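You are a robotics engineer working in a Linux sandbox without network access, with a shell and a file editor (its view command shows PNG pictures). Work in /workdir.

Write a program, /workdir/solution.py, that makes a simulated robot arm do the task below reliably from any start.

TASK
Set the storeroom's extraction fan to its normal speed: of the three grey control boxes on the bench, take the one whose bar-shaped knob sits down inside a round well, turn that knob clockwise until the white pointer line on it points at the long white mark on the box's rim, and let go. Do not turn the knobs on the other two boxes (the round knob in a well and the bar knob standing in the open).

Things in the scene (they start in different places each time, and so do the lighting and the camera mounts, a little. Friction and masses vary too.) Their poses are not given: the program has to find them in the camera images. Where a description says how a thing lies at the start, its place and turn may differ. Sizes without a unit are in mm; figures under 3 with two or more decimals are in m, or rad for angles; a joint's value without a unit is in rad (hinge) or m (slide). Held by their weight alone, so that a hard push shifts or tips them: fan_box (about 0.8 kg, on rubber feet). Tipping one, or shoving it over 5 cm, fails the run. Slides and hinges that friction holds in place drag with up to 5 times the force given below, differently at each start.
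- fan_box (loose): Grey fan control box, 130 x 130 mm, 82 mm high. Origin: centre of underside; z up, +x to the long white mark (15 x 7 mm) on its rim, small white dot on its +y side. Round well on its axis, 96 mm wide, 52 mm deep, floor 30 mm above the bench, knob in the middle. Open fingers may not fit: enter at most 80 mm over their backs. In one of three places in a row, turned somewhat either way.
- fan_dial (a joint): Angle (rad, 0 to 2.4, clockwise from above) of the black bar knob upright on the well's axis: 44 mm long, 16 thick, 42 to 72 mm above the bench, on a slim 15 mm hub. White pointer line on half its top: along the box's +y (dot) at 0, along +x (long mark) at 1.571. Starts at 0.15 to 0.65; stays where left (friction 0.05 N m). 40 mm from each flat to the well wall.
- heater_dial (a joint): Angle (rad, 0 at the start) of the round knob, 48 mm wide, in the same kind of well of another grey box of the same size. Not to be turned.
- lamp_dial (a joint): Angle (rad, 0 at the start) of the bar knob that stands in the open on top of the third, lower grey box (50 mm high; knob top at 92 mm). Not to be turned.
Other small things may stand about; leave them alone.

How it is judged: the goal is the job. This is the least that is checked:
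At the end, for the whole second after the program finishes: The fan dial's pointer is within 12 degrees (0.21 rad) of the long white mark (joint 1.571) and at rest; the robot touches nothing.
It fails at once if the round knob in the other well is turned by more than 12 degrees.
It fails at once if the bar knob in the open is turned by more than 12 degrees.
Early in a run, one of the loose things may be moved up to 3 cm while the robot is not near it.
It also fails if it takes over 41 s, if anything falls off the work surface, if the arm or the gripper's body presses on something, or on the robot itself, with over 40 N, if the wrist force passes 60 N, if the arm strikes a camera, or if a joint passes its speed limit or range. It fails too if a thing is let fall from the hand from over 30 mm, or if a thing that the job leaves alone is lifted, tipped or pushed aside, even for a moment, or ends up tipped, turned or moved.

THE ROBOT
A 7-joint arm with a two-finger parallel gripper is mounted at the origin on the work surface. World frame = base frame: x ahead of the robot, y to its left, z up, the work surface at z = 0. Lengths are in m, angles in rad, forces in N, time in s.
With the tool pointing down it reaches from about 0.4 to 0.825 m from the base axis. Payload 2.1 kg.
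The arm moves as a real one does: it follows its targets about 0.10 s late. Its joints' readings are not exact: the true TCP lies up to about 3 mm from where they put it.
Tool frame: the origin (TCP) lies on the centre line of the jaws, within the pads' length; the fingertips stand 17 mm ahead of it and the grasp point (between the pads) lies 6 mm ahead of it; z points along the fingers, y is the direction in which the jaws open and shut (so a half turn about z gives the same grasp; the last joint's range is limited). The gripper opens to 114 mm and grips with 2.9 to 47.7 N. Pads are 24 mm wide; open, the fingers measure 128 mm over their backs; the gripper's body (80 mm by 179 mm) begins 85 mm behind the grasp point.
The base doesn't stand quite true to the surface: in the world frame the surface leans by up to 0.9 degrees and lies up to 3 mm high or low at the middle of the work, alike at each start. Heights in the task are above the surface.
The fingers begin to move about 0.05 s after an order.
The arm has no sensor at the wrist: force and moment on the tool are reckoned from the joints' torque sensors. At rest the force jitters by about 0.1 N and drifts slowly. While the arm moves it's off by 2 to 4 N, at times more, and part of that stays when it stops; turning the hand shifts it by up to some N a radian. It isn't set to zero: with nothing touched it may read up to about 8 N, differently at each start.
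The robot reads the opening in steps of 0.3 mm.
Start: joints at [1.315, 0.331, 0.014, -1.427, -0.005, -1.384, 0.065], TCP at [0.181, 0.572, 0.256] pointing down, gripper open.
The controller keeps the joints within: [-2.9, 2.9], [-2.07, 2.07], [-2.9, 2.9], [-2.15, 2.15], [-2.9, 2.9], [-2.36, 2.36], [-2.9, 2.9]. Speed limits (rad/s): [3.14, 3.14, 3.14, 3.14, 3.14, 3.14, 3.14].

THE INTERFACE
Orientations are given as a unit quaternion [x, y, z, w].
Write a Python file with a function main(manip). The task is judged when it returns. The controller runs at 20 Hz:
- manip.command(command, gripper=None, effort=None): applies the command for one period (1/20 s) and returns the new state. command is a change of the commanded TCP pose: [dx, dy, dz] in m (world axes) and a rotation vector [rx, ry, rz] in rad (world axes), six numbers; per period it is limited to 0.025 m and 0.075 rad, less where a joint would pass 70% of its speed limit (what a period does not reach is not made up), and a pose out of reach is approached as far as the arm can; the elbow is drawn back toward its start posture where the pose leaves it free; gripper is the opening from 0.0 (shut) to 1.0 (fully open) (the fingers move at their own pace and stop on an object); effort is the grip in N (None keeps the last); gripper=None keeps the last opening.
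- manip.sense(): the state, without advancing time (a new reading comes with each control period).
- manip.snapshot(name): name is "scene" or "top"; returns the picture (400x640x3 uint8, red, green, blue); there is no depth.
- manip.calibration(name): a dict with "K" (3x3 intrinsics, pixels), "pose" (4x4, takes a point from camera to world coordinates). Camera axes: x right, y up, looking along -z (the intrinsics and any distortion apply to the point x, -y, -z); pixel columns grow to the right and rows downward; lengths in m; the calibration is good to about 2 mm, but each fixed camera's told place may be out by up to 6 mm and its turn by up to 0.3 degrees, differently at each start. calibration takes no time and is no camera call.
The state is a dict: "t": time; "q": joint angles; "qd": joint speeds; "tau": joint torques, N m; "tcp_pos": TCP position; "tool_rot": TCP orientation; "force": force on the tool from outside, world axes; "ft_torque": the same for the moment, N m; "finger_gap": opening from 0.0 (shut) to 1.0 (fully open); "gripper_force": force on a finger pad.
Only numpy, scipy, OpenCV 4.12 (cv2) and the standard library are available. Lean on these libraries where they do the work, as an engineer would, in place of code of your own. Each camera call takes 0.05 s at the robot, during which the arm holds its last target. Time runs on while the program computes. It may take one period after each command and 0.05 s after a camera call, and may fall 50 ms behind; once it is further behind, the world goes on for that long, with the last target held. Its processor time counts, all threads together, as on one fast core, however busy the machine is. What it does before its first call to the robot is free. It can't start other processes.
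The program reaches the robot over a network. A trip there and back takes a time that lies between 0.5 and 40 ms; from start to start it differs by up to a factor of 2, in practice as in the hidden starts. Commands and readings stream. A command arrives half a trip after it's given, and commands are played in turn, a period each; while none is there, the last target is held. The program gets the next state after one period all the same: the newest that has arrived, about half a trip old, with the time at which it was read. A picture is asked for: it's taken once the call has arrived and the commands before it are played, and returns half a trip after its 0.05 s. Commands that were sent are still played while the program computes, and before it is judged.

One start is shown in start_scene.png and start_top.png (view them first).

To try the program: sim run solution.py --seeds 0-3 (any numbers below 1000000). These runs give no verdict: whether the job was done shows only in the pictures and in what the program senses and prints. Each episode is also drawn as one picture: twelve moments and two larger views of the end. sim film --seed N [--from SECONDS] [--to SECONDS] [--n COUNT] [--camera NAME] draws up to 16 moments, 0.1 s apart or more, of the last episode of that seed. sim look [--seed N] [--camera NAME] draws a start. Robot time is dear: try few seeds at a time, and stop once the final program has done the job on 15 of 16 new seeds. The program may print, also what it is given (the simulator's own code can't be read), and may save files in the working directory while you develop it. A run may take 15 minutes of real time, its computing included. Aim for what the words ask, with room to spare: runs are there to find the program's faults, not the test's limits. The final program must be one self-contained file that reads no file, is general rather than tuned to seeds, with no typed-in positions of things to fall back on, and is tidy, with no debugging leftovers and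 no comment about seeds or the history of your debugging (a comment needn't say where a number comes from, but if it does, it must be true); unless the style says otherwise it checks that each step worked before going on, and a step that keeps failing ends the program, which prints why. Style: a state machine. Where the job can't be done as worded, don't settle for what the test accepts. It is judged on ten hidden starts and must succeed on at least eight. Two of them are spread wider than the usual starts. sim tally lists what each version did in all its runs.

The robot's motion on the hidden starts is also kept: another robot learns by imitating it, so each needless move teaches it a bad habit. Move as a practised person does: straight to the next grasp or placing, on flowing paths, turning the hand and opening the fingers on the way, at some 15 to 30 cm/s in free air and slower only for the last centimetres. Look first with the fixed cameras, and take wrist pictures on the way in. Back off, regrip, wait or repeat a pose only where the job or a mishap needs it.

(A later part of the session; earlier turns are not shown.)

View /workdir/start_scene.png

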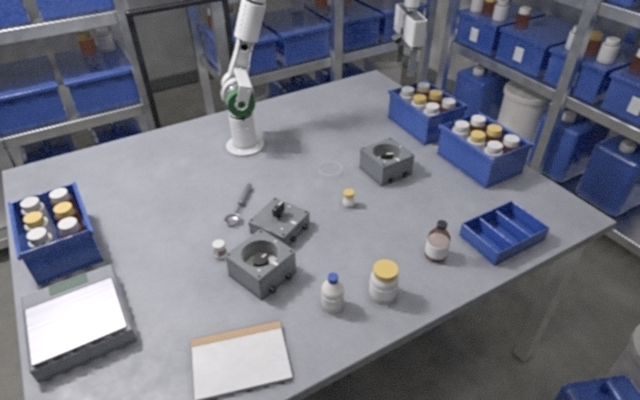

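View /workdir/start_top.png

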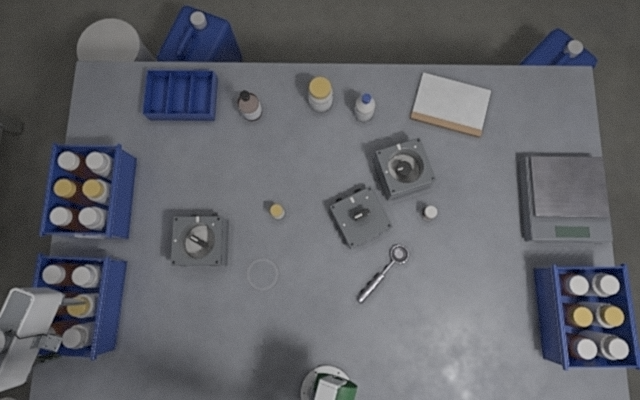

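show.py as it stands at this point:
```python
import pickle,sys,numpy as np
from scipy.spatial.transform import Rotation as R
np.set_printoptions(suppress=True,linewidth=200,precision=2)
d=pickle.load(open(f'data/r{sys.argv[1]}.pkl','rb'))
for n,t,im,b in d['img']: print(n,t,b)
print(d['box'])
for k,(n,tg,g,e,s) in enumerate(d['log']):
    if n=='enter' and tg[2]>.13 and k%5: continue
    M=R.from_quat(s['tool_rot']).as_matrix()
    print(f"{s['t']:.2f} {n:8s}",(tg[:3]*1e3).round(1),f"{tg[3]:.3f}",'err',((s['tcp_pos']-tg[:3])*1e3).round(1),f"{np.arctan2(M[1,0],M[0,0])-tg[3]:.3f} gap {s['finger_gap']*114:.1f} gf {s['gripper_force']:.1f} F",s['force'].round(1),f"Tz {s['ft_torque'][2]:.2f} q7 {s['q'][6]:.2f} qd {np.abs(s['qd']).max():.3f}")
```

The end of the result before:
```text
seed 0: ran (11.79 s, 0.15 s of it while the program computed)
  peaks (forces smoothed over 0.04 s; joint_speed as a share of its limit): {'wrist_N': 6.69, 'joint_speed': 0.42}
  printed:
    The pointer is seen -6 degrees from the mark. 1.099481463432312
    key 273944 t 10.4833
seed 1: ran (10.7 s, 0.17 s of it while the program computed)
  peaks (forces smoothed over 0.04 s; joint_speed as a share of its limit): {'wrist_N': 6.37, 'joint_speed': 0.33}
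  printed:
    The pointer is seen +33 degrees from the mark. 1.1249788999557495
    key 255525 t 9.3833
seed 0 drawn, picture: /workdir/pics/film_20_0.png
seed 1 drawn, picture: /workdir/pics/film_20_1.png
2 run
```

```bash
cd /workdir; python3 show.py 273944; python3 show.py 255525
```

View /workdir/pics/film_20_1.png

```text
top 0.0667 None
scene 0.1417 None
scene 3.9667 {'centre': array([ 0.43, -0.19,  0.09]), 'yaw': np.float64(-0.01344), 'dial': np.float64(0.1), 'seen_at': array([ 0.42, -0.19, -0.01])}
scene 8.7 {'centre': array([ 0.43, -0.19,  0.09]), 'yaw': np.float64(-0.01536), 'dial': np.float64(0.1), 'seen_at': array([ 0.42, -0.19, -0.02])}
scene 10.4833 {'centre': array([ 0.43, -0.19,  0.09]), 'yaw': np.float64(-0.08976), 'dial': np.float64(0.1), 'seen_at': array([ 0.42, -0.19, -0.09])}
{'centre': array([ 0.43, -0.19,  0.09]), 'yaw': np.float64(-0.10416), 'dial': np.float64(0.1), 'seen_at': array([ 0.42, -0.19, -0.1 ])}
0.34 enter    [179.1 572.2 253.5] 1.266 err [ 0. -0.  0.] 0.000 gap 114.0 gf 0.0 F [ 1.8  1.3 -2.7] Tz -0.10 q7 0.07 qd 0.001
0.59 enter    [195.8 564.2 253.5] 1.267 err [-12.1   6.2   1.2] 0.003 gap 89.3 gf 0.0 F [ 0.3  3.1 -5.8] Tz -0.14 q7 0.05 qd 0.141
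0.84 enter    [243.9 537.5 253.5] 1.270 err [-23.6  15.3   2.4] -0.004 gap 55.4 gf 0.0 F [-0.3  2.3 -3.2] Tz -0.08 q7 -0.01 qd 0.399
1.09 enter    [300.6 497.6 253.4] 1.279 err [-22.5  19.1   2.6] -0.008 gap 47.1 gf 0.0 F [-0.   2.5 -3.5] Tz -0.09 q7 -0.14 qd 0.549
1.34 enter    [352.1 451.1 253.1] 1.293 err [-18.4  20.7   2.7] -0.008 gap 47.1 gf 0.0 F [ 0.1  2.  -3.2] Tz -0.08 q7 -0.28 qd 0.580
1.59 enter    [397.5 398.7 252.6] 1.310 err [-15.9  23.3   2.9] -0.009 gap 47.1 gf 0.0 F [ 0.3  4.7 -3.4] Tz -0.20 q7 -0.42 qd 0.573
1.84 enter    [436.1 341.1 251.6] 1.330 err [-12.8  25.4   3.1] -0.010 gap 47.1 gf 0.0 F [-1.1  3.6 -3.9] Tz -0.12 q7 -0.57 qd 0.586
2.09 enter    [467.1 279.1 250.1] 1.351 err [-9.5 27.1  3.5] -0.010 gap 47.1 gf 0.0 F [-0.4  4.4 -4.8] Tz -0.17 q7 -0.72 qd 0.595
2.34 enter    [489.9 213.6 247.8] 1.373 err [-5.8 28.4  3.9] -0.010 gap 47.1 gf 0.0 F [ 0.9  3.7 -5.5] Tz -0.16 q7 -0.87 qd 0.605
2.59 enter    [504.  145.8 244.3] 1.395 err [-2.  29.2  4.5] -0.010 gap 47.1 gf 0.0 F [-0.1  4.5 -4.1] Tz -0.19 q7 -1.02 qd 0.609
2.84 enter    [508.8  76.8 239.3] 1.414 err [ 2.  29.5  5.3] -0.009 gap 47.1 gf 0.0 F [-0.5  2.9 -4.2] Tz -0.12 q7 -1.17 qd 0.609
3.09 enter    [504.4   8.  231.8] 1.431 err [ 6.  29.1  6.6] -0.008 gap 47.1 gf 0.0 F [-0.9  4.3 -3.5] Tz -0.14 q7 -1.33 qd 0.605
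3.34 enter    [490.6 -59.  220.5] 1.445 err [10.  28.   8.6] -0.006 gap 47.1 gf 0.0 F [-0.6  3.3 -3.4] Tz -0.14 q7 -1.48 qd 0.598
3.59 enter    [ 468.2 -122.   202.1] 1.454 err [13.6 25.8 12.4] -0.004 gap 47.1 gf 0.0 F [ 0.9  4.6 -4. ] Tz -0.22 q7 -1.62 qd 0.584
3.84 enter    [ 442.9 -171.8  171.1] 1.457 err [13.1 17.1 20. ] -0.002 gap 47.1 gf 0.0 F [-1.2  2.8 -2.6] Tz -0.12 q7 -1.76 qd 0.496
4.17 enter    [ 431.7 -190.1  136.9] 1.457 err [ 7.2  4.6 18.4] -0.001 gap 47.1 gf 0.0 F [-0.6  3.7 -2.7] Tz -0.17 q7 -1.85 qd 0.297
4.27 enter    [ 430.9 -191.3  126.8] 1.457 err [ 2.1 -0.1 14.9] -0.004 gap 47.1 gf 0.0 F [-0.   0.7 -3.6] Tz -0.12 q7 -1.86 qd 0.231
4.32 enter    [ 430.8 -191.4  122.6] 1.457 err [ 0.8 -0.3 13.1] -0.005 gap 47.1 gf 0.0 F [-1.2  3.  -4.1] Tz -0.12 q7 -1.87 qd 0.192
4.37 enter    [ 430.8 -191.4  118.7] 1.457 err [ 0.6 -0.3 11.9] -0.004 gap 47.1 gf 0.0 F [-2.   1.5 -4.2] Tz -0.03 q7 -1.87 qd 0.240
4.42 enter    [ 430.8 -191.4  114.7] 1.457 err [ 1.  -0.4 11.3] -0.003 gap 47.1 gf 0.0 F [-1.2  3.2 -3.4] Tz -0.12 q7 -1.87 qd 0.221
4.47 enter    [ 430.8 -191.4  110.7] 1.457 err [ 1.5 -0.4 11.1] -0.003 gap 47.1 gf 0.0 F [ 0.4  1.9 -1.2] Tz -0.08 q7 -1.87 qd 0.209
4.52 enter    [ 430.8 -191.4  106.8] 1.457 err [ 1.9 -0.4 11.1] -0.002 gap 47.1 gf 0.0 F [-0.9  1.5 -1.1] Tz -0.05 q7 -1.87 qd 0.202
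4.57 enter    [ 430.8 -191.4  102.8] 1.457 err [ 2.2 -0.3 11. ] -0.002 gap 47.1 gf 0.0 F [-0.2  2.2 -2.2] Tz -0.09 q7 -1.87 qd 0.193
4.62 enter    [ 430.8 -191.4   98.8] 1.457 err [ 2.4 -0.3 11. ] -0.002 gap 47.1 gf 0.0 F [-2.5  2.5 -2. ] Tz -0.07 q7 -1.88 qd 0.185
4.67 enter    [ 430.8 -191.4   94.9] 1.457 err [ 2.4 -0.2 11. ] -0.002 gap 47.1 gf 0.0 F [-1.6  2.8 -3.4] Tz -0.10 q7 -1.88 qd 0.180
4.72 enter    [ 430.8 -191.4   90.9] 1.457 err [ 2.3 -0.2 11. ] -0.002 gap 47.1 gf 0.0 F [-0.3  2.5 -1. ] Tz -0.10 q7 -1.88 qd 0.181
4.77 enter    [ 430.8 -191.4   86.9] 1.457 err [ 2.3 -0.2 11. ] -0.002 gap 47.1 gf 0.0 F [-0.6  1.8 -2.9] Tz -0.08 q7 -1.88 qd 0.182
4.82 enter    [ 430.8 -191.4   83. ] 1.457 err [ 2.3 -0.1 10.9] -0.002 gap 47.1 gf 0.0 F [-0.4  2.1 -2.5] Tz -0.08 q7 -1.88 qd 0.181
4.87 enter    [ 430.8 -191.4   79. ] 1.457 err [ 2.3 -0.1 10.9] -0.002 gap 47.1 gf 0.0 F [-1.2  1.2 -2.7] Tz -0.03 q7 -1.88 qd 0.182
4.92 enter    [ 430.8 -191.4   75.4] 1.457 err [ 2.2 -0.1 10.6] -0.002 gap 47.1 gf 0.0 F [ 0.2  2.9 -2.5] Tz -0.12 q7 -1.88 qd 0.183
4.97 enter    [ 430.8 -191.4   73.3] 1.457 err [ 2.2 -0.1  8.8] -0.002 gap 47.1 gf 0.0 F [-1.7  2.2 -3. ] Tz -0.07 q7 -1.88 qd 0.172
5.02 enter    [ 430.8 -191.4   72.5] 1.457 err [ 2.1 -0.1  6.1] -0.002 gap 47.1 gf 0.0 F [-1.3  2.5 -3.3] Tz -0.09 q7 -1.89 qd 0.132
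5.07 enter    [ 430.8 -191.4   72.5] 1.457 err [ 1.9 -0.   3.6] -0.002 gap 47.1 gf 0.0 F [ 0.1  1.7 -2.2] Tz -0.08 q7 -1.89 qd 0.080
5.12 enter    [ 430.8 -191.4   72.5] 1.457 err [ 1.9 -0.1  2.4] -0.002 gap 47.1 gf 0.0 F [-1.   1.7 -2.1] Tz -0.06 q7 -1.89 qd 0.034
5.17 enter    [ 430.8 -191.4   72.5] 1.457 err [ 2.  -0.1  2. ] -0.002 gap 47.1 gf 0.0 F [-1.4  1.1 -1.6] Tz -0.03 q7 -1.89 qd 0.026
5.22 enter    [ 430.8 -191.4   72.5] 1.457 err [ 2.2 -0.   1.9] -0.002 gap 47.1 gf 0.0 F [-1.5  1.1 -1. ] Tz -0.02 q7 -1.89 qd 0.027
5.27 enter    [ 430.8 -191.4   72.5] 1.457 err [ 2.3 -0.   1.7] -0.002 gap 47.1 gf 0.0 F [-1.2  1.2 -1.2] Tz -0.03 q7 -1.89 qd 0.027
5.32 enter    [ 430.8 -191.4   72.5] 1.457 err [ 2.2 -0.1  1.6] -0.002 gap 47.1 gf 0.0 F [-1.   1.6 -2.1] Tz -0.06 q7 -1.88 qd 0.026
5.37 enter    [ 430.8 -191.4   72.5] 1.457 err [ 2.1 -0.1  1.5] -0.002 gap 47.1 gf 0.0 F [-1.1  1.9 -1.6] Tz -0.06 q7 -1.88 qd 0.026
5.42 enter    [ 430.8 -191.4   72.5] 1.457 err [ 2.1 -0.1  1.3] -0.002 gap 47.1 gf 0.0 F [-1.2  1.7 -1.7] Tz -0.05 q7 -1.88 qd 0.027
5.47 enter    [ 430.8 -191.4   72.5] 1.457 err [ 2.  -0.1  1.2] -0.002 gap 47.1 gf 0.0 F [-1.1  1.7 -1.5] Tz -0.06 q7 -1.88 qd 0.026
5.52 enter    [ 430.8 -191.4   72.5] 1.457 err [ 1.9 -0.1  1. ] -0.002 gap 47.1 gf 0.0 F [-0.8  1.2 -1.9] Tz -0.05 q7 -1.88 qd 0.026
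5.57 enter    [ 430.8 -191.4   72.5] 1.457 err [ 1.9 -0.1  0.9] -0.002 gap 47.1 gf 0.0 F [-0.8  1.3 -2.1] Tz -0.05 q7 -1.88 qd 0.026
5.62 grip     [ 430.8 -191.4   72.5] 1.457 err [ 1.8 -0.1  0.9] -0.002 gap 47.1 gf 0.0 F [-1.1  1.5 -1.9] Tz -0.06 q7 -1.88 qd 0.026
5.67 grip     [ 430.8 -191.4   72.5] 1.457 err [ 1.9 -0.1  1.1] -0.002 gap 45.9 gf 0.0 F [-0.4  1.4 -2.1] Tz -0.05 q7 -1.88 qd 0.025
5.72 grip     [ 430.8 -191.4   72.5] 1.457 err [ 1.9 -0.2  1.2] -0.002 gap 41.6 gf 0.0 F [-0.3  1.1 -2.8] Tz -0.04 q7 -1.88 qd 0.025
5.77 grip     [ 430.8 -191.4   72.5] 1.457 err [ 2.  -0.2  1.4] -0.002 gap 35.6 gf 0.0 F [-0.6  1.5 -2.5] Tz -0.06 q7 -1.88 qd 0.024
5.82 grip     [ 430.8 -191.4   72.5] 1.457 err [ 2.  -0.2  1.5] -0.002 gap 29.0 gf 0.0 F [-0.7  2.  -2.8] Tz -0.07 q7 -1.88 qd 0.024
5.87 grip     [ 430.8 -191.4   72.5] 1.457 err [ 2.  -0.2  1.7] -0.002 gap 22.4 gf 0.0 F [-0.3  2.1 -2.7] Tz -0.09 q7 -1.88 qd 0.024
5.92 grip     [ 430.8 -191.4   72.5] 1.457 err [ 2.1 -0.2  1.8] -0.008 gap 16.7 gf 3.8 F [ 0.1  0.5 -3.8] Tz -0.03 q7 -1.87 qd 0.700
5.97 grip     [ 430.8 -191.4   72.5] 1.457 err [ 2.1 -0.2  1.8] -0.009 gap 16.7 gf 3.8 F [-0.1  1.2 -3.5] Tz -0.05 q7 -1.87 qd 0.127
6.02 grip     [ 430.8 -191.4   72.5] 1.457 err [ 2.1 -0.2  1.8] -0.008 gap 16.7 gf 3.9 F [-0.3  2.3 -3.9] Tz -0.13 q7 -1.87 qd 0.023
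6.07 grip     [ 430.8 -191.4   72.5] 1.457 err [ 2.  -0.2  1.8] -0.007 gap 16.1 gf 29.2 F [ 0.1  2.6 -4.1] Tz -0.15 q7 -1.87 qd 0.035
6.12 grip     [ 430.8 -191.4   72.5] 1.457 err [ 2.  -0.2  1.8] -0.006 gap 16.1 gf 29.2 F [-0.1  2.7 -4.9] Tz -0.16 q7 -1.87 qd 0.023
6.17 grip     [ 430.8 -191.4   72.5] 1.457 err [ 2.  -0.2  1.8] -0.006 gap 16.1 gf 29.2 F [-0.1  2.8 -4.8] Tz -0.18 q7 -1.87 qd 0.023
6.22 grip     [ 430.8 -191.4   72.5] 1.457 err [ 2.  -0.2  1.8] -0.006 gap 16.1 gf 29.3 F [ 0.2  2.5 -5.1] Tz -0.19 q7 -1.87 qd 0.022
6.27 turn     [ 430.8 -191.4   72.5] 1.451 err [ 2.  -0.2  1.8] 0.001 gap 16.1 gf 29.3 F [ 0.2  2.4 -5.4] Tz -0.20 q7 -1.87 qd 0.022
6.32 turn     [ 430.8 -191.4   72.5] 1.444 err [ 2.  -0.2  1.8] 0.007 gap 16.1 gf 29.3 F [ 0.2  2.7 -5.4] Tz -0.19 q7 -1.87 qd 0.040
6.37 turn     [ 430.8 -191.4   72.5] 1.432 err [ 2.1 -0.2  1.8] 0.018 gap 16.1 gf 29.2 F [ 0.6  2.7 -5.5] Tz -0.13 q7 -1.87 qd 0.046
6.42 turn     [ 430.8 -191.4   72.5] 1.413 err [ 2.1 -0.2  1.8] 0.037 gap 16.1 gf 29.2 F [ 0.5  2.6 -5.4] Tz -0.12 q7 -1.87 qd 0.002
6.47 turn     [ 430.8 -191.4   72.5] 1.387 err [ 2.1 -0.2  1.8] 0.051 gap 16.1 gf 29.2 F [-0.1  2.9 -4.8] Tz -0.05 q7 -1.86 qd 0.326
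6.52 turn     [ 430.8 -191.4   72.5] 1.357 err [ 2.1 -0.2  1.8] 0.064 gap 16.1 gf 29.2 F [-0.1  2.2 -5.5] Tz -0.03 q7 -1.84 qd 0.391
6.57 turn     [ 430.8 -191.4   72.5] 1.321 err [ 2.1 -0.2  1.8] 0.077 gap 16.1 gf 29.2 F [-0.7  2.1 -7.7] Tz -0.02 q7 -1.82 qd 0.496
6.62 turn     [ 430.8 -191.4   72.5] 1.279 err [ 2.2 -0.2  1.9] 0.090 gap 16.1 gf 29.2 F [-0.5  2.8 -9.2] Tz -0.04 q7 -1.79 qd 0.605
6.67 turn     [ 430.8 -191.4   72.5] 1.231 err [2.2 0.1 1.9] 0.100 gap 16.1 gf 29.2 F [  1.    3.6 -10. ] Tz -0.18 q7 -1.76 qd 0.793
6.72 turn     [ 430.8 -191.4   72.5] 1.179 err [1.9 0.4 1.8] 0.115 gap 16.1 gf 29.2 F [ 1.1  3.1 -8.8] Tz -0.07 q7 -1.72 qd 0.803
6.77 turn     [ 430.8 -191.4   72.5] 1.125 err [1.8 0.4 1.8] 0.123 gap 16.1 gf 29.2 F [ 1.1  1.4 -7.8] Tz 0.02 q7 -1.68 qd 0.908
6.82 turn     [ 430.8 -191.4   72.5] 1.072 err [1.8 0.6 1.8] 0.126 gap 16.1 gf 29.6 F [ 2.2  1.5 -7.7] Tz -0.03 q7 -1.63 qd 1.056
6.87 turn     [ 430.8 -191.4   72.5] 1.018 err [1.8 0.7 1.8] 0.129 gap 16.1 gf 29.6 F [ 2.3  3.2 -7.1] Tz -0.08 q7 -1.58 qd 0.991
6.92 turn     [ 430.8 -191.4   72.5] 0.965 err [1.8 0.7 1.8] 0.129 gap 16.1 gf 29.6 F [ 3.5  1.6 -5.7] Tz -0.07 q7 -1.53 qd 1.006
6.97 turn     [ 430.8 -191.4   72.5] 0.911 err [1.9 0.6 1.8] 0.130 gap 16.1 gf 29.6 F [ 3.7  0.2 -7.1] Tz -0.02 q7 -1.48 qd 1.009
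7.02 turn     [ 430.8 -191.4   72.5] 0.858 err [1.9 0.6 1.8] 0.130 gap 16.1 gf 29.6 F [ 4.7  0.  -8.2] Tz -0.06 q7 -1.43 qd 1.011
7.07 turn     [ 430.8 -191.4   72.5] 0.804 err [1.9 0.6 1.8] 0.130 gap 16.1 gf 29.6 F [ 4.2  0.9 -7.1] Tz -0.07 q7 -1.38 qd 1.009
7.12 turn     [ 430.8 -191.4   72.5] 0.751 err [2.  0.5 1.8] 0.130 gap 16.1 gf 29.6 F [ 5.4  1.5 -6.2] Tz -0.13 q7 -1.33 qd 1.011
7.17 turn     [ 430.8 -191.4   72.5] 0.697 err [2.1 0.4 1.8] 0.130 gap 16.1 gf 29.6 F [ 6.8  0.6 -5.8] Tz -0.16 q7 -1.28 qd 1.011
7.22 turn     [ 430.8 -191.4   72.5] 0.644 err [2.1 0.4 1.8] 0.130 gap 16.1 gf 29.6 F [ 7.   1.1 -7.5] Tz -0.18 q7 -1.23 qd 1.011
7.27 turn     [ 430.8 -191.4   72.5] 0.590 err [2.  0.4 1.8] 0.129 gap 16.1 gf 29.6 F [ 7.4  0.5 -6.5] Tz -0.21 q7 -1.18 qd 1.010
7.32 turn     [ 430.8 -191.4   72.5] 0.536 err [2.  0.3 1.8] 0.129 gap 16.1 gf 29.6 F [ 7.3 -2.5 -7.2] Tz -0.14 q7 -1.12 qd 1.009
7.37 turn     [ 430.8 -191.4   72.5] 0.483 err [2.  0.3 1.8] 0.129 gap 16.1 gf 29.6 F [ 7.4 -1.2 -6.5] Tz -0.17 q7 -1.07 qd 1.010
7.42 turn     [ 430.8 -191.4   72.5] 0.429 err [2.  0.2 1.8] 0.129 gap 16.1 gf 29.6 F [ 7.2 -2.9 -7.4] Tz -0.16 q7 -1.02 qd 1.009
7.47 turn     [ 430.8 -191.4   72.5] 0.376 err [2.  0.2 1.8] 0.129 gap 16.1 gf 29.6 F [ 9.8 -2.5 -8. ] Tz -0.29 q7 -0.97 qd 1.009
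7.52 turn     [ 430.8 -191.4   72.5] 0.322 err [2.  0.1 1.8] 0.129 gap 16.1 gf 29.6 F [ 9.6 -1.2 -6.6] Tz -0.29 q7 -0.92 qd 1.011
7.57 turn     [ 430.8 -191.4   72.5] 0.269 err [2.  0.  1.8] 0.129 gap 16.1 gf 29.6 F [ 9.  -2.  -6.8] Tz -0.27 q7 -0.87 qd 1.009
7.62 turn     [ 430.8 -191.4   72.5] 0.216 err [ 2.  -0.   1.8] 0.128 gap 16.1 gf 29.6 F [10.1 -2.7 -7.5] Tz -0.33 q7 -0.82 qd 1.009
7.67 turn     [ 430.8 -191.4   72.5] 0.169 err [ 2.  -0.1  1.8] 0.122 gap 16.1 gf 29.6 F [ 9.7 -2.5 -7.3] Tz -0.32 q7 -0.77 qd 0.997
7.72 turn     [ 430.8 -191.4   72.5] 0.127 err [ 2.  -0.1  1.8] 0.112 gap 16.1 gf 29.6 F [ 9.9 -3.7 -8. ] Tz -0.33 q7 -0.72 qd 0.946
7.77 turn     [ 430.8 -191.4   72.5] 0.091 err [ 2.  -0.2  1.8] 0.101 gap 16.1 gf 29.6 F [10.5 -3.6 -7.5] Tz -0.38 q7 -0.68 qd 0.865
7.82 turn     [ 430.8 -191.4   72.5] 0.060 err [ 2.  -0.3  1.8] 0.088 gap 16.1 gf 29.6 F [ 9.8 -6.3 -6.8] Tz -0.36 q7 -0.64 qd 0.772
7.87 turn     [ 430.8 -191.4   72.5] 0.035 err [ 1.9 -0.3  1.8] 0.076 gap 16.1 gf 29.6 F [10.5 -5.2 -6.1] Tz -0.39 q7 -0.60 qd 0.672
7.92 turn     [ 430.8 -191.4   72.5] 0.016 err [ 1.9 -0.3  1.8] 0.063 gap 16.1 gf 29.6 F [10.6 -4.5 -7.3] Tz -0.41 q7 -0.57 qd 0.573
7.97 turn     [ 430.8 -191.4   72.5] 0.003 err [ 1.9 -0.4  1.8] 0.049 gap 16.1 gf 29.6 F [ 9.  -6.7 -6.9] Tz -0.34 q7 -0.54 qd 0.466
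8.02 turn     [ 430.8 -191.4   72.5] -0.003 err [ 1.9 -0.4  1.8] 0.035 gap 16.1 gf 29.6 F [ 9.7 -6.1 -6.3] Tz -0.38 q7 -0.52 qd 0.354
8.07 turn     [ 430.8 -191.4   72.5] -0.010 err [ 1.9 -0.4  1.8] 0.026 gap 16.1 gf 29.6 F [10.2 -5.9 -6.8] Tz -0.40 q7 -0.51 qd 0.270
8.12 turn     [ 430.8 -191.4   72.5] -0.010 err [ 1.5 -0.1  1.8] 0.014 gap 16.1 gf 29.6 F [10.2 -5.6 -7.5] Tz -0.41 q7 -0.50 qd 0.209
8.17 turn     [ 430.8 -191.4   72.5] -0.010 err [1.2 0.1 1.8] 0.006 gap 16.1 gf 29.7 F [ 9.8 -5.5 -7. ] Tz -0.41 q7 -0.49 qd 0.124
8.22 turn     [ 430.8 -191.4   72.5] -0.010 err [1.2 0.1 1.8] 0.002 gap 16.1 gf 29.7 F [ 9.2 -5.6 -6. ] Tz -0.40 q7 -0.48 qd 0.074
8.27 turn     [ 430.8 -191.4   72.5] -0.010 err [1.3 0.1 1.7] 0.001 gap 16.1 gf 29.7 F [ 8.4 -5.5 -4.5] Tz -0.39 q7 -0.48 qd 0.057
8.32 turn     [ 430.8 -191.4   72.5] -0.010 err [1.3 0.1 1.7] 0.000 gap 16.1 gf 29.7 F [ 7.8 -5.2 -2.1] Tz -0.38 q7 -0.48 qd 0.059
8.37 turn     [ 430.8 -191.4   72.5] -0.010 err [1.3 0.1 1.7] -0.000 gap 16.1 gf 29.7 F [ 7.6 -5.6 -0.4] Tz -0.40 q7 -0.48 qd 0.060
8.42 turn     [ 430.8 -191.4   72.5] -0.010 err [1.4 0.1 1.7] -0.000 gap 16.1 gf 29.7 F [ 7.1 -5.4 -0.1] Tz -0.35 q7 -0.47 qd 0.063
8.47 turn     [ 430.8 -191.4   72.5] -0.010 err [1.4 0.1 1.7] -0.001 gap 16.1 gf 29.7 F [ 7.2 -5.6 -1.1] Tz -0.38 q7 -0.47 qd 0.064
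8.52 turn     [ 430.8 -191.4   72.5] -0.010 err [1.4 0.1 1.7] -0.001 gap 16.1 gf 29.7 F [ 7.2 -5.7 -2.5] Tz -0.38 q7 -0.47 qd 0.065
8.57 turn     [ 430.8 -191.4   72.5] -0.010 err [1.4 0.  1.7] -0.001 gap 16.1 gf 29.7 F [ 7.2 -5.3 -3.8] Tz -0.37 q7 -0.47 qd 0.064
8.62 turn     [ 430.8 -191.4   72.5] -0.010 err [1.5 0.  1.8] -0.002 gap 16.1 gf 29.7 F [ 7.  -6.1 -4.9] Tz -0.38 q7 -0.47 qd 0.061
8.75 release  [ 430.8 -191.4   72.5] -0.010 err [1.7 0.1 1.9] -0.003 gap 16.1 gf 29.7 F [ 6.8 -5.4 -5.8] Tz -0.41 q7 -0.46 qd 0.018
8.80 release  [ 430.8 -191.4   72.5] -0.010 err [1.8 0.2 2. ] -0.014 gap 16.9 gf 0.0 F [ 7.4 -4.9 -3.5] Tz -0.55 q7 -0.45 qd 0.137
8.85 release  [ 430.8 -191.4   72.5] -0.010 err [ 3.7 -0.7  2.5] -0.004 gap 21.5 gf 0.0 F [ 7.3 -4.7 -3.1] Tz -0.41 q7 -0.46 qd 0.175
8.90 release  [ 430.8 -191.4   72.5] -0.010 err [ 5.1 -1.4  2.9] -0.010 gap 27.3 gf 0.0 F [ 7.9 -5.3 -3.8] Tz -0.40 q7 -0.45 qd 0.053
8.95 release  [ 430.8 -191.4   72.5] -0.010 err [ 4.7 -1.2  2.9] -0.008 gap 33.9 gf 0.0 F [ 6.7 -5.6 -3.4] Tz -0.40 q7 -0.45 qd 0.054
< truncated lines 116-163 >
...  1.9] Tz -0.13 q7 -1.55 qd 0.402
3.51 enter    [571.8  43.5 123.2] 1.650 err [ 3.6  3.  18.9] -0.001 gap 47.1 gf 0.0 F [ 2.3  2.  -0.7] Tz -0.18 q7 -1.56 qd 0.246
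3.56 enter    [571.8  43.2 118.5] 1.650 err [ 2.7 -0.3 16.5] -0.005 gap 47.1 gf 0.0 F [ 2.2  0.2 -0.3] Tz -0.17 q7 -1.56 qd 0.230
3.61 enter    [571.8  43.1 114.3] 1.650 err [ 1.9 -1.6 14.4] -0.006 gap 47.1 gf 0.0 F [ 2.4 -0.2 -0.8] Tz -0.21 q7 -1.56 qd 0.183
3.66 enter    [571.8  43.1 110.3] 1.650 err [ 1.3 -1.4 12.9] -0.005 gap 47.1 gf 0.0 F [ 1.1 -0.2 -0.5] Tz -0.10 q7 -1.56 qd 0.178
3.71 enter    [571.8  43.1 106.3] 1.650 err [ 1.1 -1.1 12.1] -0.004 gap 47.1 gf 0.0 F [ 2.2  0.4 -1.4] Tz -0.17 q7 -1.56 qd 0.185
3.76 enter    [571.8  43.1 102.3] 1.650 err [ 1.4 -0.7 11.9] -0.004 gap 47.1 gf 0.0 F [ 1.4  1.6 -2.2] Tz -0.08 q7 -1.56 qd 0.186
3.81 enter    [571.8  43.1  98.4] 1.650 err [ 1.7 -0.3 11.8] -0.003 gap 47.1 gf 0.0 F [ 0.5  1.2 -0.9] Tz -0.02 q7 -1.56 qd 0.179
3.86 enter    [571.8  43.1  94.4] 1.650 err [ 1.8 -0.1 11.8] -0.002 gap 47.1 gf 0.0 F [ 1.1 -0.5  0.7] Tz -0.10 q7 -1.56 qd 0.173
3.91 enter    [571.8  43.1  90.4] 1.650 err [ 1.9  0.  11.7] -0.002 gap 47.1 gf 0.0 F [ 1.4 -0.3  1.9] Tz -0.13 q7 -1.56 qd 0.167
3.96 enter    [571.8  43.1  86.4] 1.650 err [ 2.   0.  11.7] -0.002 gap 47.1 gf 0.0 F [ 1.3 -0.4  1.1] Tz -0.12 q7 -1.56 qd 0.167
4.01 enter    [571.8  43.1  82.5] 1.650 err [ 2.   0.  11.7] -0.002 gap 47.1 gf 0.0 F [ 0.6 -0.1 -0. ] Tz -0.06 q7 -1.56 qd 0.166
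4.06 enter    [571.8  43.1  78.5] 1.650 err [ 2.   0.  11.7] -0.002 gap 47.1 gf 0.0 F [ 1.4 -0.  -0.6] Tz -0.10 q7 -1.56 qd 0.165
4.11 enter    [571.8  43.1  74.5] 1.650 err [ 2.   0.  11.7] -0.002 gap 47.1 gf 0.0 F [ 3.3  0.9 -1.3] Tz -0.24 q7 -1.56 qd 0.165
4.16 enter    [571.8  43.1  70.5] 1.650 err [ 2.1 -0.  11.6] -0.002 gap 47.1 gf 0.0 F [ 1.7 -0.   0.3] Tz -0.14 q7 -1.56 qd 0.164
4.21 enter    [571.8  43.1  66.9] 1.650 err [ 2.1 -0.  11.3] -0.002 gap 47.1 gf 0.0 F [ 1.9 -1.2 -1.1] Tz -0.17 q7 -1.56 qd 0.164
4.26 enter    [571.8  43.1  64.8] 1.650 err [ 2.1 -0.1  9.5] -0.002 gap 47.1 gf 0.0 F [ 1.8 -1.   0.9] Tz -0.17 q7 -1.56 qd 0.156
4.31 enter    [571.8  43.1  64. ] 1.650 err [ 2.  -0.1  6.6] -0.002 gap 47.1 gf 0.0 F [ 2.   0.4 -0.5] Tz -0.14 q7 -1.56 qd 0.127
4.36 enter    [571.8  43.1  64. ] 1.650 err [ 1.8 -0.1  3.9] -0.002 gap 47.1 gf 0.0 F [ 0.1  0.8 -1.7] Tz 0.01 q7 -1.56 qd 0.078
4.41 enter    [571.8  43.1  64. ] 1.650 err [ 1.8 -0.1  2.4] -0.002 gap 47.1 gf 0.0 F [ 0.3  0.2 -0.9] Tz -0.03 q7 -1.56 qd 0.039
4.46 enter    [571.8  43.1  64. ] 1.650 err [ 1.9 -0.2  2. ] -0.002 gap 47.1 gf 0.0 F [ 0.3 -1.  -0.9] Tz -0.05 q7 -1.56 qd 0.034
4.51 enter    [571.8  43.1  64. ] 1.650 err [ 2.1 -0.2  1.9] -0.002 gap 47.1 gf 0.0 F [ 0.6 -1.4 -1.3] Tz -0.07 q7 -1.56 qd 0.032
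4.56 enter    [571.8  43.1  64. ] 1.650 err [ 2.3 -0.2  1.7] -0.002 gap 47.1 gf 0.0 F [ 0.5 -0.7 -1.4] Tz -0.05 q7 -1.56 qd 0.033
4.61 enter    [571.8  43.1  64. ] 1.650 err [ 2.2 -0.2  1.5] -0.002 gap 47.1 gf 0.0 F [ 0.2 -0.9 -0.7] Tz -0.03 q7 -1.56 qd 0.031
4.66 enter    [571.8  43.1  64. ] 1.650 err [ 2.2 -0.2  1.3] -0.002 gap 47.1 gf 0.0 F [ 0.2 -1.1 -0.8] Tz -0.02 q7 -1.56 qd 0.033
4.71 enter    [571.8  43.1  64. ] 1.650 err [ 2.1 -0.2  1.1] -0.002 gap 47.1 gf 0.0 F [ 0.4 -0.8 -1. ] Tz -0.04 q7 -1.56 qd 0.032
4.76 enter    [571.8  43.1  64. ] 1.650 err [ 2.  -0.2  0.9] -0.002 gap 47.1 gf 0.0 F [ 0.5 -0.5 -0.3] Tz -0.04 q7 -1.55 qd 0.030
4.81 enter    [571.8  43.1  64. ] 1.650 err [ 1.9 -0.3  0.7] -0.002 gap 47.1 gf 0.0 F [ 0.9 -0.2 -0.1] Tz -0.08 q7 -1.55 qd 0.029
4.86 enter    [571.8  43.1  64. ] 1.650 err [ 1.9 -0.3  0.5] -0.002 gap 47.1 gf 0.0 F [ 1.2 -0.6  0.4] Tz -0.12 q7 -1.55 qd 0.029
4.91 grip     [571.8  43.1  64. ] 1.650 err [ 1.8 -0.3  0.4] -0.002 gap 47.1 gf 0.0 F [ 1.  -0.8  0.5] Tz -0.10 q7 -1.55 qd 0.028
4.96 grip     [571.8  43.1  64. ] 1.650 err [ 1.8 -0.3  0.5] -0.002 gap 46.5 gf 0.0 F [ 1.1 -1.1  0.2] Tz -0.13 q7 -1.55 qd 0.028
5.01 grip     [571.8  43.1  64. ] 1.650 err [ 1.9 -0.3  0.8] -0.002 gap 42.5 gf 0.0 F [ 1.1 -1.2  0.2] Tz -0.12 q7 -1.55 qd 0.028
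5.06 grip     [571.8  43.1  64. ] 1.650 err [ 1.9 -0.2  1. ] -0.002 gap 36.5 gf 0.0 F [ 1.1 -0.8  0.3] Tz -0.10 q7 -1.55 qd 0.027
5.11 grip     [571.8  43.1  64. ] 1.650 err [ 2.  -0.2  1.3] -0.002 gap 30.2 gf 0.0 F [ 1.3 -0.6  0.6] Tz -0.11 q7 -1.55 qd 0.026
5.16 grip     [571.8  43.1  64. ] 1.650 err [ 3.4 -0.1  1.4] -0.008 gap 23.5 gf 0.0 F [ 0.2 -0.4  0.9] Tz -0.01 q7 -1.54 qd 0.339
5.21 grip     [571.8  43.1  64. ] 1.650 err [5.3 0.1 1.7] -0.008 gap 16.7 gf 1.8 F [ 5.8  0.3 -2.9] Tz -0.12 q7 -1.54 qd 0.033
5.26 grip     [571.8  43.1  64. ] 1.650 err [3.6 0.  1.6] -0.008 gap 16.4 gf 3.9 F [ 2.3  1.2 -2. ] Tz -0.15 q7 -1.54 qd 0.025
5.31 grip     [571.8  43.1  64. ] 1.650 err [3.6 0.  1.7] -0.007 gap 16.4 gf 3.9 F [ 3.2  1.2 -2.3] Tz -0.15 q7 -1.54 qd 0.026
5.36 grip     [571.8  43.1  64. ] 1.650 err [3.5 0.  1.6] -0.006 gap 16.1 gf 29.6 F [ 3.7  0.6 -2.6] Tz -0.17 q7 -1.54 qd 0.160
5.41 grip     [571.8  43.1  64. ] 1.650 err [3.2 0.  1.7] -0.006 gap 16.1 gf 29.7 F [ 3.6  0.2 -2.3] Tz -0.19 q7 -1.54 qd 0.026
5.46 grip     [571.8  43.1  64. ] 1.650 err [3.  0.  1.7] -0.005 gap 16.1 gf 29.6 F [ 3.6 -0.  -2.5] Tz -0.19 q7 -1.54 qd 0.024
5.51 grip     [571.8  43.1  64. ] 1.650 err [2.8 0.  1.7] -0.004 gap 16.1 gf 29.6 F [ 3.6  0.  -2.8] Tz -0.18 q7 -1.54 qd 0.024
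5.56 turn     [571.8  43.1  64. ] 1.645 err [2.6 0.  1.7] 0.002 gap 16.1 gf 29.6 F [ 4.   0.2 -3.1] Tz -0.19 q7 -1.54 qd 0.023
5.61 turn     [571.8  43.1  64. ] 1.638 err [ 2.4 -0.   1.7] 0.009 gap 16.1 gf 29.6 F [ 3.2  0.3 -3.3] Tz -0.13 q7 -1.54 qd 0.026
5.66 turn     [571.8  43.1  64. ] 1.623 err [ 2.3 -0.   1.7] 0.023 gap 16.1 gf 29.6 F [ 2.8  0.1 -3.3] Tz -0.09 q7 -1.54 qd 0.007
5.71 turn     [571.8  43.1  64. ] 1.603 err [ 2.2 -0.   1.7] 0.042 gap 16.1 gf 29.6 F [ 3.2 -0.5 -3.6] Tz -0.08 q7 -1.54 qd 0.419
5.76 turn     [571.8  43.1  64. ] 1.577 err [ 1.9 -0.   1.7] 0.058 gap 16.1 gf 29.8 F [ 3.1 -0.7 -2.6] Tz -0.01 q7 -1.53 qd 0.336
5.81 turn     [571.8  43.1  64. ] 1.544 err [1.3 0.  1.7] 0.071 gap 16.1 gf 29.8 F [ 2.2 -1.8 -4.5] Tz -0.09 q7 -1.51 qd 0.379
5.86 turn     [571.8  43.1  64. ] 1.506 err [0.9 0.1 1.7] 0.084 gap 16.1 gf 29.8 F [ 2.  -1.9 -6. ] Tz -0.11 q7 -1.49 qd 0.543
5.91 turn     [571.8  43.1  64. ] 1.462 err [0.3 0.4 1.8] 0.098 gap 16.1 gf 29.8 F [ 1.8  1.1 -6.8] Tz -0.08 q7 -1.46 qd 0.636
5.96 turn     [571.8  43.1  64. ] 1.412 err [-0.   0.7  2. ] 0.113 gap 16.1 gf 29.8 F [ 1.  -0.6 -7.7] Tz -0.04 q7 -1.43 qd 0.736
6.01 turn     [571.8  43.1  64. ] 1.357 err [-0.6  1.   1.9] 0.127 gap 16.1 gf 29.8 F [ 1.5 -1.4 -7.5] Tz -0.09 q7 -1.39 qd 0.807
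6.06 turn     [571.8  43.1  64. ] 1.302 err [-1.3  1.4  1.7] 0.137 gap 16.1 gf 29.8 F [ 3.9 -1.  -5.2] Tz -0.24 q7 -1.35 qd 0.896
6.11 turn     [571.8  43.1  64. ] 1.247 err [-1.9  2.   1.7] 0.142 gap 16.1 gf 29.8 F [ 0.5 -0.8 -6. ] Tz -0.02 q7 -1.30 qd 0.965
6.16 turn     [571.8  43.1  64. ] 1.192 err [-2.   2.5  1.8] 0.143 gap 16.1 gf 29.8 F [-0.3 -1.1 -5.6] Tz 0.03 q7 -1.25 qd 0.974
6.21 turn     [571.8  43.1  64. ] 1.137 err [-1.8  2.5  1.8] 0.144 gap 16.1 gf 29.8 F [-0.4 -1.3 -4.6] Tz 0.03 q7 -1.20 qd 1.019
6.26 turn     [571.8  43.1  64. ] 1.082 err [-1.8  2.4  1.8] 0.144 gap 16.1 gf 29.8 F [-0.3 -0.8 -5. ] Tz 0.05 q7 -1.15 qd 1.019
6.31 turn     [571.8  43.1  64. ] 1.027 err [-1.8  2.4  1.8] 0.144 gap 16.1 gf 29.8 F [-0.5 -2.  -5.7] Tz -0.00 q7 -1.10 qd 1.017
6.36 turn     [571.8  43.1  64. ] 0.972 err [-1.7  2.5  1.8] 0.144 gap 16.1 gf 29.8 F [-0.5 -2.2 -5.2] Tz -0.03 q7 -1.05 qd 1.020
6.41 turn     [571.8  43.1  64. ] 0.917 err [-1.7  2.5  1.9] 0.144 gap 16.1 gf 29.8 F [-0.3 -1.9 -4.2] Tz -0.03 q7 -1.00 qd 1.019
6.46 turn     [571.8  43.1  64. ] 0.862 err [-1.6  2.6  1.9] 0.144 gap 16.1 gf 29.8 F [ 0.5 -2.6 -5.8] Tz -0.12 q7 -0.95 qd 1.020
6.51 turn     [571.8  43.1  64. ] 0.808 err [-1.5  2.6  1.9] 0.144 gap 16.1 gf 29.8 F [ 1.  -3.6 -4.7] Tz -0.21 q7 -0.89 qd 1.023
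6.56 turn     [571.8  43.1  64. ] 0.758 err [-1.5  2.6  1.9] 0.139 gap 16.1 gf 29.8 F [ 0.5 -0.4 -5.6] Tz 0.02 q7 -0.84 qd 1.019
6.61 turn     [571.8  43.1  64. ] 0.713 err [-1.4  2.6  1.9] 0.129 gap 16.1 gf 29.8 F [-0.8 -3.  -5.4] Tz -0.12 q7 -0.79 qd 0.979
6.66 turn     [571.8  43.1  64. ] 0.675 err [-1.4  2.6  1.9] 0.117 gap 16.1 gf 29.8 F [-1.7 -2.  -4.2] Tz -0.01 q7 -0.74 qd 0.905
6.71 turn     [571.8  43.1  64. ] 0.643 err [-1.4  2.7  1.9] 0.103 gap 16.1 gf 29.8 F [-3.4 -2.5 -4.2] Tz -0.00 q7 -0.70 qd 0.813
6.76 turn     [571.8  43.1  64. ] 0.616 err [-1.3  2.7  1.9] 0.089 gap 16.1 gf 29.8 F [-2.2 -4.4 -4.5] Tz -0.21 q7 -0.66 qd 0.711
6.81 turn     [571.8  43.1  64. ] 0.596 err [-1.3  2.7  2. ] 0.075 gap 16.1 gf 29.8 F [-0.5 -1.9 -4.2] Tz -0.08 q7 -0.63 qd 0.609
6.86 turn     [571.8  43.1  64. ] 0.581 err [-1.3  2.7  2. ] 0.060 gap 16.1 gf 29.8 F [-1.2 -1.6 -5.2] Tz -0.05 q7 -0.60 qd 0.501
6.91 turn     [571.8  43.1  64. ] 0.575 err [-1.3  2.7  2. ] 0.043 gap 16.1 gf 29.8 F [-2.2 -2.7 -5.7] Tz -0.09 q7 -0.58 qd 0.399
6.96 turn     [571.8  43.1  64. ] 0.569 err [-1.3  2.7  2. ] 0.032 gap 16.1 gf 29.8 F [-1.  -2.2 -4.1] Tz -0.11 q7 -0.56 qd 0.288
7.01 turn     [571.8  43.1  64. ] 0.569 err [-1.2  2.6  2. ] 0.019 gap 16.1 gf 29.8 F [-1.  -2.9 -4.2] Tz -0.16 q7 -0.55 qd 0.221
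7.06 turn     [571.8  43.1  64. ] 0.569 err [-1.1  2.4  2.1] 0.009 gap 16.1 gf 29.8 F [-1.4 -3.4 -5.3] Tz -0.26 q7 -0.54 qd 0.137
7.11 turn     [571.8  43.1  64. ] 0.569 err [-0.9  2.   2. ] 0.005 gap 16.1 gf 29.8 F [-3.6 -2.7 -4.5] Tz -0.17 q7 -0.53 qd 0.083
7.16 turn     [571.8  43.1  64. ] 0.569 err [-0.7  1.8  2. ] 0.003 gap 16.1 gf 29.8 F [-4.5 -2.5 -3.8] Tz -0.15 q7 -0.53 qd 0.066
7.21 turn     [571.8  43.1  64. ] 0.569 err [-0.6  1.7  1.9] 0.003 gap 16.1 gf 29.8 F [-4.9 -2.5 -2.5] Tz -0.14 q7 -0.53 qd 0.071
7.26 turn     [571.8  43.1  64. ] 0.569 err [-0.6  1.7  1.9] 0.002 gap 16.1 gf 29.8 F [-5.1 -2.  -1.6] Tz -0.12 q7 -0.53 qd 0.073
7.31 turn     [571.8  43.1  64. ] 0.569 err [-0.7  1.7  1.8] 0.000 gap 16.1 gf 29.9 F [-5.8 -1.5  0.2] Tz -0.17 q7 -0.52 qd 0.072
7.36 turn     [571.8  43.1  64. ] 0.569 err [-0.7  1.8  1.6] 0.000 gap 16.1 gf 29.9 F [-7.6 -1.6  3.2] Tz -0.20 q7 -0.52 qd 0.071
7.41 turn     [571.8  43.1  64. ] 0.569 err [-0.6  1.8  1.6] 0.000 gap 16.1 gf 29.9 F [-9.  -1.4  4.4] Tz -0.20 q7 -0.52 qd 0.069
7.46 turn     [571.8  43.1  64. ] 0.569 err [0.4 1.2 1.7] -0.001 gap 16.1 gf 29.9 F [-8.9 -1.3  0.9] Tz -0.14 q7 -0.52 qd 0.075
7.51 turn     [571.8  43.1  64. ] 0.569 err [1.7 0.2 1.7] -0.002 gap 16.1 gf 29.9 F [-7.3 -1.3 -0.1] Tz -0.07 q7 -0.52 qd 0.065
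7.65 release  [571.8  43.1  64. ] 0.569 err [ 2.7 -0.6  1.7] -0.003 gap 16.1 gf 29.9 F [-6.3 -1.6 -2.2] Tz -0.10 q7 -0.51 qd 0.020
7.70 release  [571.8  43.1  64. ] 0.569 err [ 2.7 -0.7  1.7] -0.007 gap 16.4 gf 0.1 F [-5.8 -1.4 -0.9] Tz -0.14 q7 -0.51 qd 0.448
7.75 release  [571.8  43.1  64. ] 0.569 err [ 3.9 -1.8  2.4] -0.007 gap 20.4 gf 0.0 F [-3.5 -3.7  1. ] Tz -0.18 q7 -0.51 qd 0.094
7.80 release  [571.8  43.1  64. ] 0.569 err [ 5.5 -2.7  2.8] -0.006 gap 26.4 gf 0.0 F [-4.1 -2.7  0.4] Tz -0.13 q7 -0.51 qd 0.098
7.85 release  [571.8  43.1  64. ] 0.569 err [ 5.9 -3.6  3. ] -0.007 gap 32.7 gf 0.0 F [-4.5 -2.1 -0.1] Tz -0.09 q7 -0.51 qd 0.081
7.90 release  [571.8  43.1  64. ] 0.569 err [ 5.2 -4.2  2.9] -0.008 gap 39.3 gf 0.0 F [-3.5 -3.6 -0.8] Tz -0.18 q7 -0.51 qd 0.062
7.95 release  [571.8  43.1  64.8] 0.569 err [ 4.6 -3.3  1.9] -0.007 gap 44.2 gf 0.0 F [-2.5 -4.7  0.1] Tz -0.34 q7 -0.51 qd 0.072
8.00 release  [571.8  43.1  66.8] 0.569 err [ 4.  -2.5 -0.2] -0.006 gap 45.9 gf 0.0 F [-1.7 -4.7  0.2] Tz -0.35 q7 -0.50 qd 0.065
8.05 release  [571.8  43.1  70.3] 0.569 err [ 3.5 -2.  -3.3] -0.005 gap 46.8 gf 0.0 F [-3.  -4.4 -0.1] Tz -0.31 q7 -0.50 qd 0.058
8.10 release  [571.8  43.1  75.1] 0.569 err [ 2.9 -1.6 -6.9] -0.005 gap 46.8 gf 0.0 F [-2.4 -4.2 -0.2] Tz -0.28 q7 -0.50 qd 0.103
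8.15 release  [571.8  43.1  81.4] 0.569 err [  1.4  -1.3 -11.1] -0.004 gap 47.1 gf 0.0 F [-2.2 -2.2 -0.6] Tz -0.13 q7 -0.50 qd 0.150
8.20 release  [571.8  43.1  89.1] 0.569 err [ -0.2  -1.3 -15.3] -0.004 gap 47.1 gf 0.0 F [-3.1 -2.6 -2.4] Tz -0.16 q7 -0.50 qd 0.256
8.25 release  [571.8  43.1  98.2] 0.569 err [ -1.3  -1.1 -18.8] -0.003 gap 47.1 gf 0.0 F [-5.4 -2.1 -2.5] Tz -0.05 q7 -0.50 qd 0.311
8.30 release  [571.8  43.1 108.7] 0.569 err [ -1.5  -0.9 -21.9] -0.003 gap 47.1 gf 0.0 F [-3.6 -4.5 -2.1] Tz -0.31 q7 -0.49 qd 0.321
8.35 release  [571.8  43.1 120.2] 0.569 err [ -0.9  -0.7 -24.7] -0.003 gap 47.1 gf 0.0 F [-5.8 -4.3 -2.7] Tz -0.22 q7 -0.49 qd 0.327
8.40 release  [571.8  43.1 130.7] 0.569 err [  0.3  -0.6 -25.3] -0.003 gap 47.1 gf 0.0 F [-3.8 -2.2 -3. ] Tz -0.09 q7 -0.49 qd 0.350
8.45 release  [571.8  43.1 139.8] 0.569 err [  1.5  -0.4 -23.4] -0.003 gap 47.1 gf 0.0 F [-2.9 -2.8 -2.9] Tz -0.15 q7 -0.49 qd 0.454
8.50 release  [571.8  43.1 147.5] 0.569 err [  1.7  -0.4 -20.2] -0.003 gap 47.1 gf 0.0 F [-3.8 -3.4 -1.4] Tz -0.19 q7 -0.48 qd 0.404
8.55 release  [571.8  43.1 153.8] 0.569 err [  1.9  -0.4 -16.7] -0.003 gap 47.1 gf 0.0 F [-4.1 -3.4 -0.5] Tz -0.20 q7 -0.48 qd 0.364
8.60 release  [571.8  43.1 158.7] 0.569 err [  2.   -0.4 -13.1] -0.003 gap 47.1 gf 0.0 F [-4.2 -1.9 -1.5] Tz -0.09 q7 -0.48 qd 0.311
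8.65 release  [571.8  43.1 162.1] 0.569 err [ 2.  -0.4 -9.6] -0.003 gap 47.1 gf 0.0 F [-3.7 -4.2 -1.9] Tz -0.26 q7 -0.48 qd 0.264
8.70 release  [571.8  43.1 164.1] 0.569 err [ 1.9 -0.4 -6. ] -0.003 gap 47.1 gf 0.0 F [-4.  -4.1 -1.8] Tz -0.24 q7 -0.47 qd 0.203
8.75 release  [571.8  43.1 165. ] 0.569 err [ 2.  -0.3 -2.7] -0.003 gap 47.1 gf 0.0 F [-3.5 -2.3 -1.8] Tz -0.10 q7 -0.47 qd 0.143
8.80 release  [571.8  43.1 165. ] 0.569 err [ 2.  -0.3 -0.1] -0.002 gap 47.1 gf 0.0 F [-3.9 -2.2 -1.5] Tz -0.09 q7 -0.47 qd 0.087
8.85 release  [571.8  43.1 165. ] 0.569 err [ 2.  -0.3  1.2] -0.002 gap 47.1 gf 0.0 F [-4.2 -2.9 -0.7] Tz -0.14 q7 -0.47 qd 0.047
8.90 release  [571.8  43.1 165. ] 0.569 err [ 1.9 -0.2  1.6] -0.002 gap 47.1 gf 0.0 F [-4.5 -3.1 -0.5] Tz -0.15 q7 -0.47 qd 0.048
8.95 release  [571.8  43.1 165. ] 0.569 err [ 1.8 -0.2  1.6] -0.002 gap 47.1 gf 0.0 F [-4.6 -3.1 -1.3] Tz -0.15 q7 -0.47 qd 0.046
9.00 release  [571.8  43.1 165. ] 0.569 err [ 2.  -0.2  1.6] -0.002 gap 47.1 gf 0.0 F [-4.6 -3.  -1.3] Tz -0.14 q7 -0.47 qd 0.045
9.05 release  [571.8  43.1 165. ] 0.569 err [ 2.1 -0.2  1.7] -0.002 gap 47.1 gf 0.0 F [-4.2 -3.  -1.3] Tz -0.15 q7 -0.47 qd 0.042
9.10 release  [571.8  43.1 165. ] 0.569 err [ 2.2 -0.1  1.9] -0.002 gap 47.1 gf 0.0 F [-4.3 -3.6 -1.4] Tz -0.21 q7 -0.47 qd 0.042
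9.15 release  [571.8  43.1 165. ] 0.569 err [ 2.4 -0.1  2. ] -0.002 gap 47.1 gf 0.0 F [-4.1 -4.1 -0.7] Tz -0.25 q7 -0.47 qd 0.041
9.20 release  [571.8  43.1 165. ] 0.569 err [ 2.5 -0.1  2.2] -0.002 gap 47.1 gf 0.0 F [-4.1 -3.8 -0.6] Tz -0.22 q7 -0.47 qd 0.041
9.25 release  [571.8  43.1 165. ] 0.569 err [ 2.7 -0.1  2.4] -0.002 gap 47.1 gf 0.0 F [-4.1 -3.4 -0.8] Tz -0.19 q7 -0.47 qd 0.040
9.30 release  [571.8  43.1 165. ] 0.569 err [ 2.9 -0.1  2.5] -0.002 gap 47.1 gf 0.0 F [-4.5 -2.7 -1.1] Tz -0.12 q7 -0.46 qd 0.040
```

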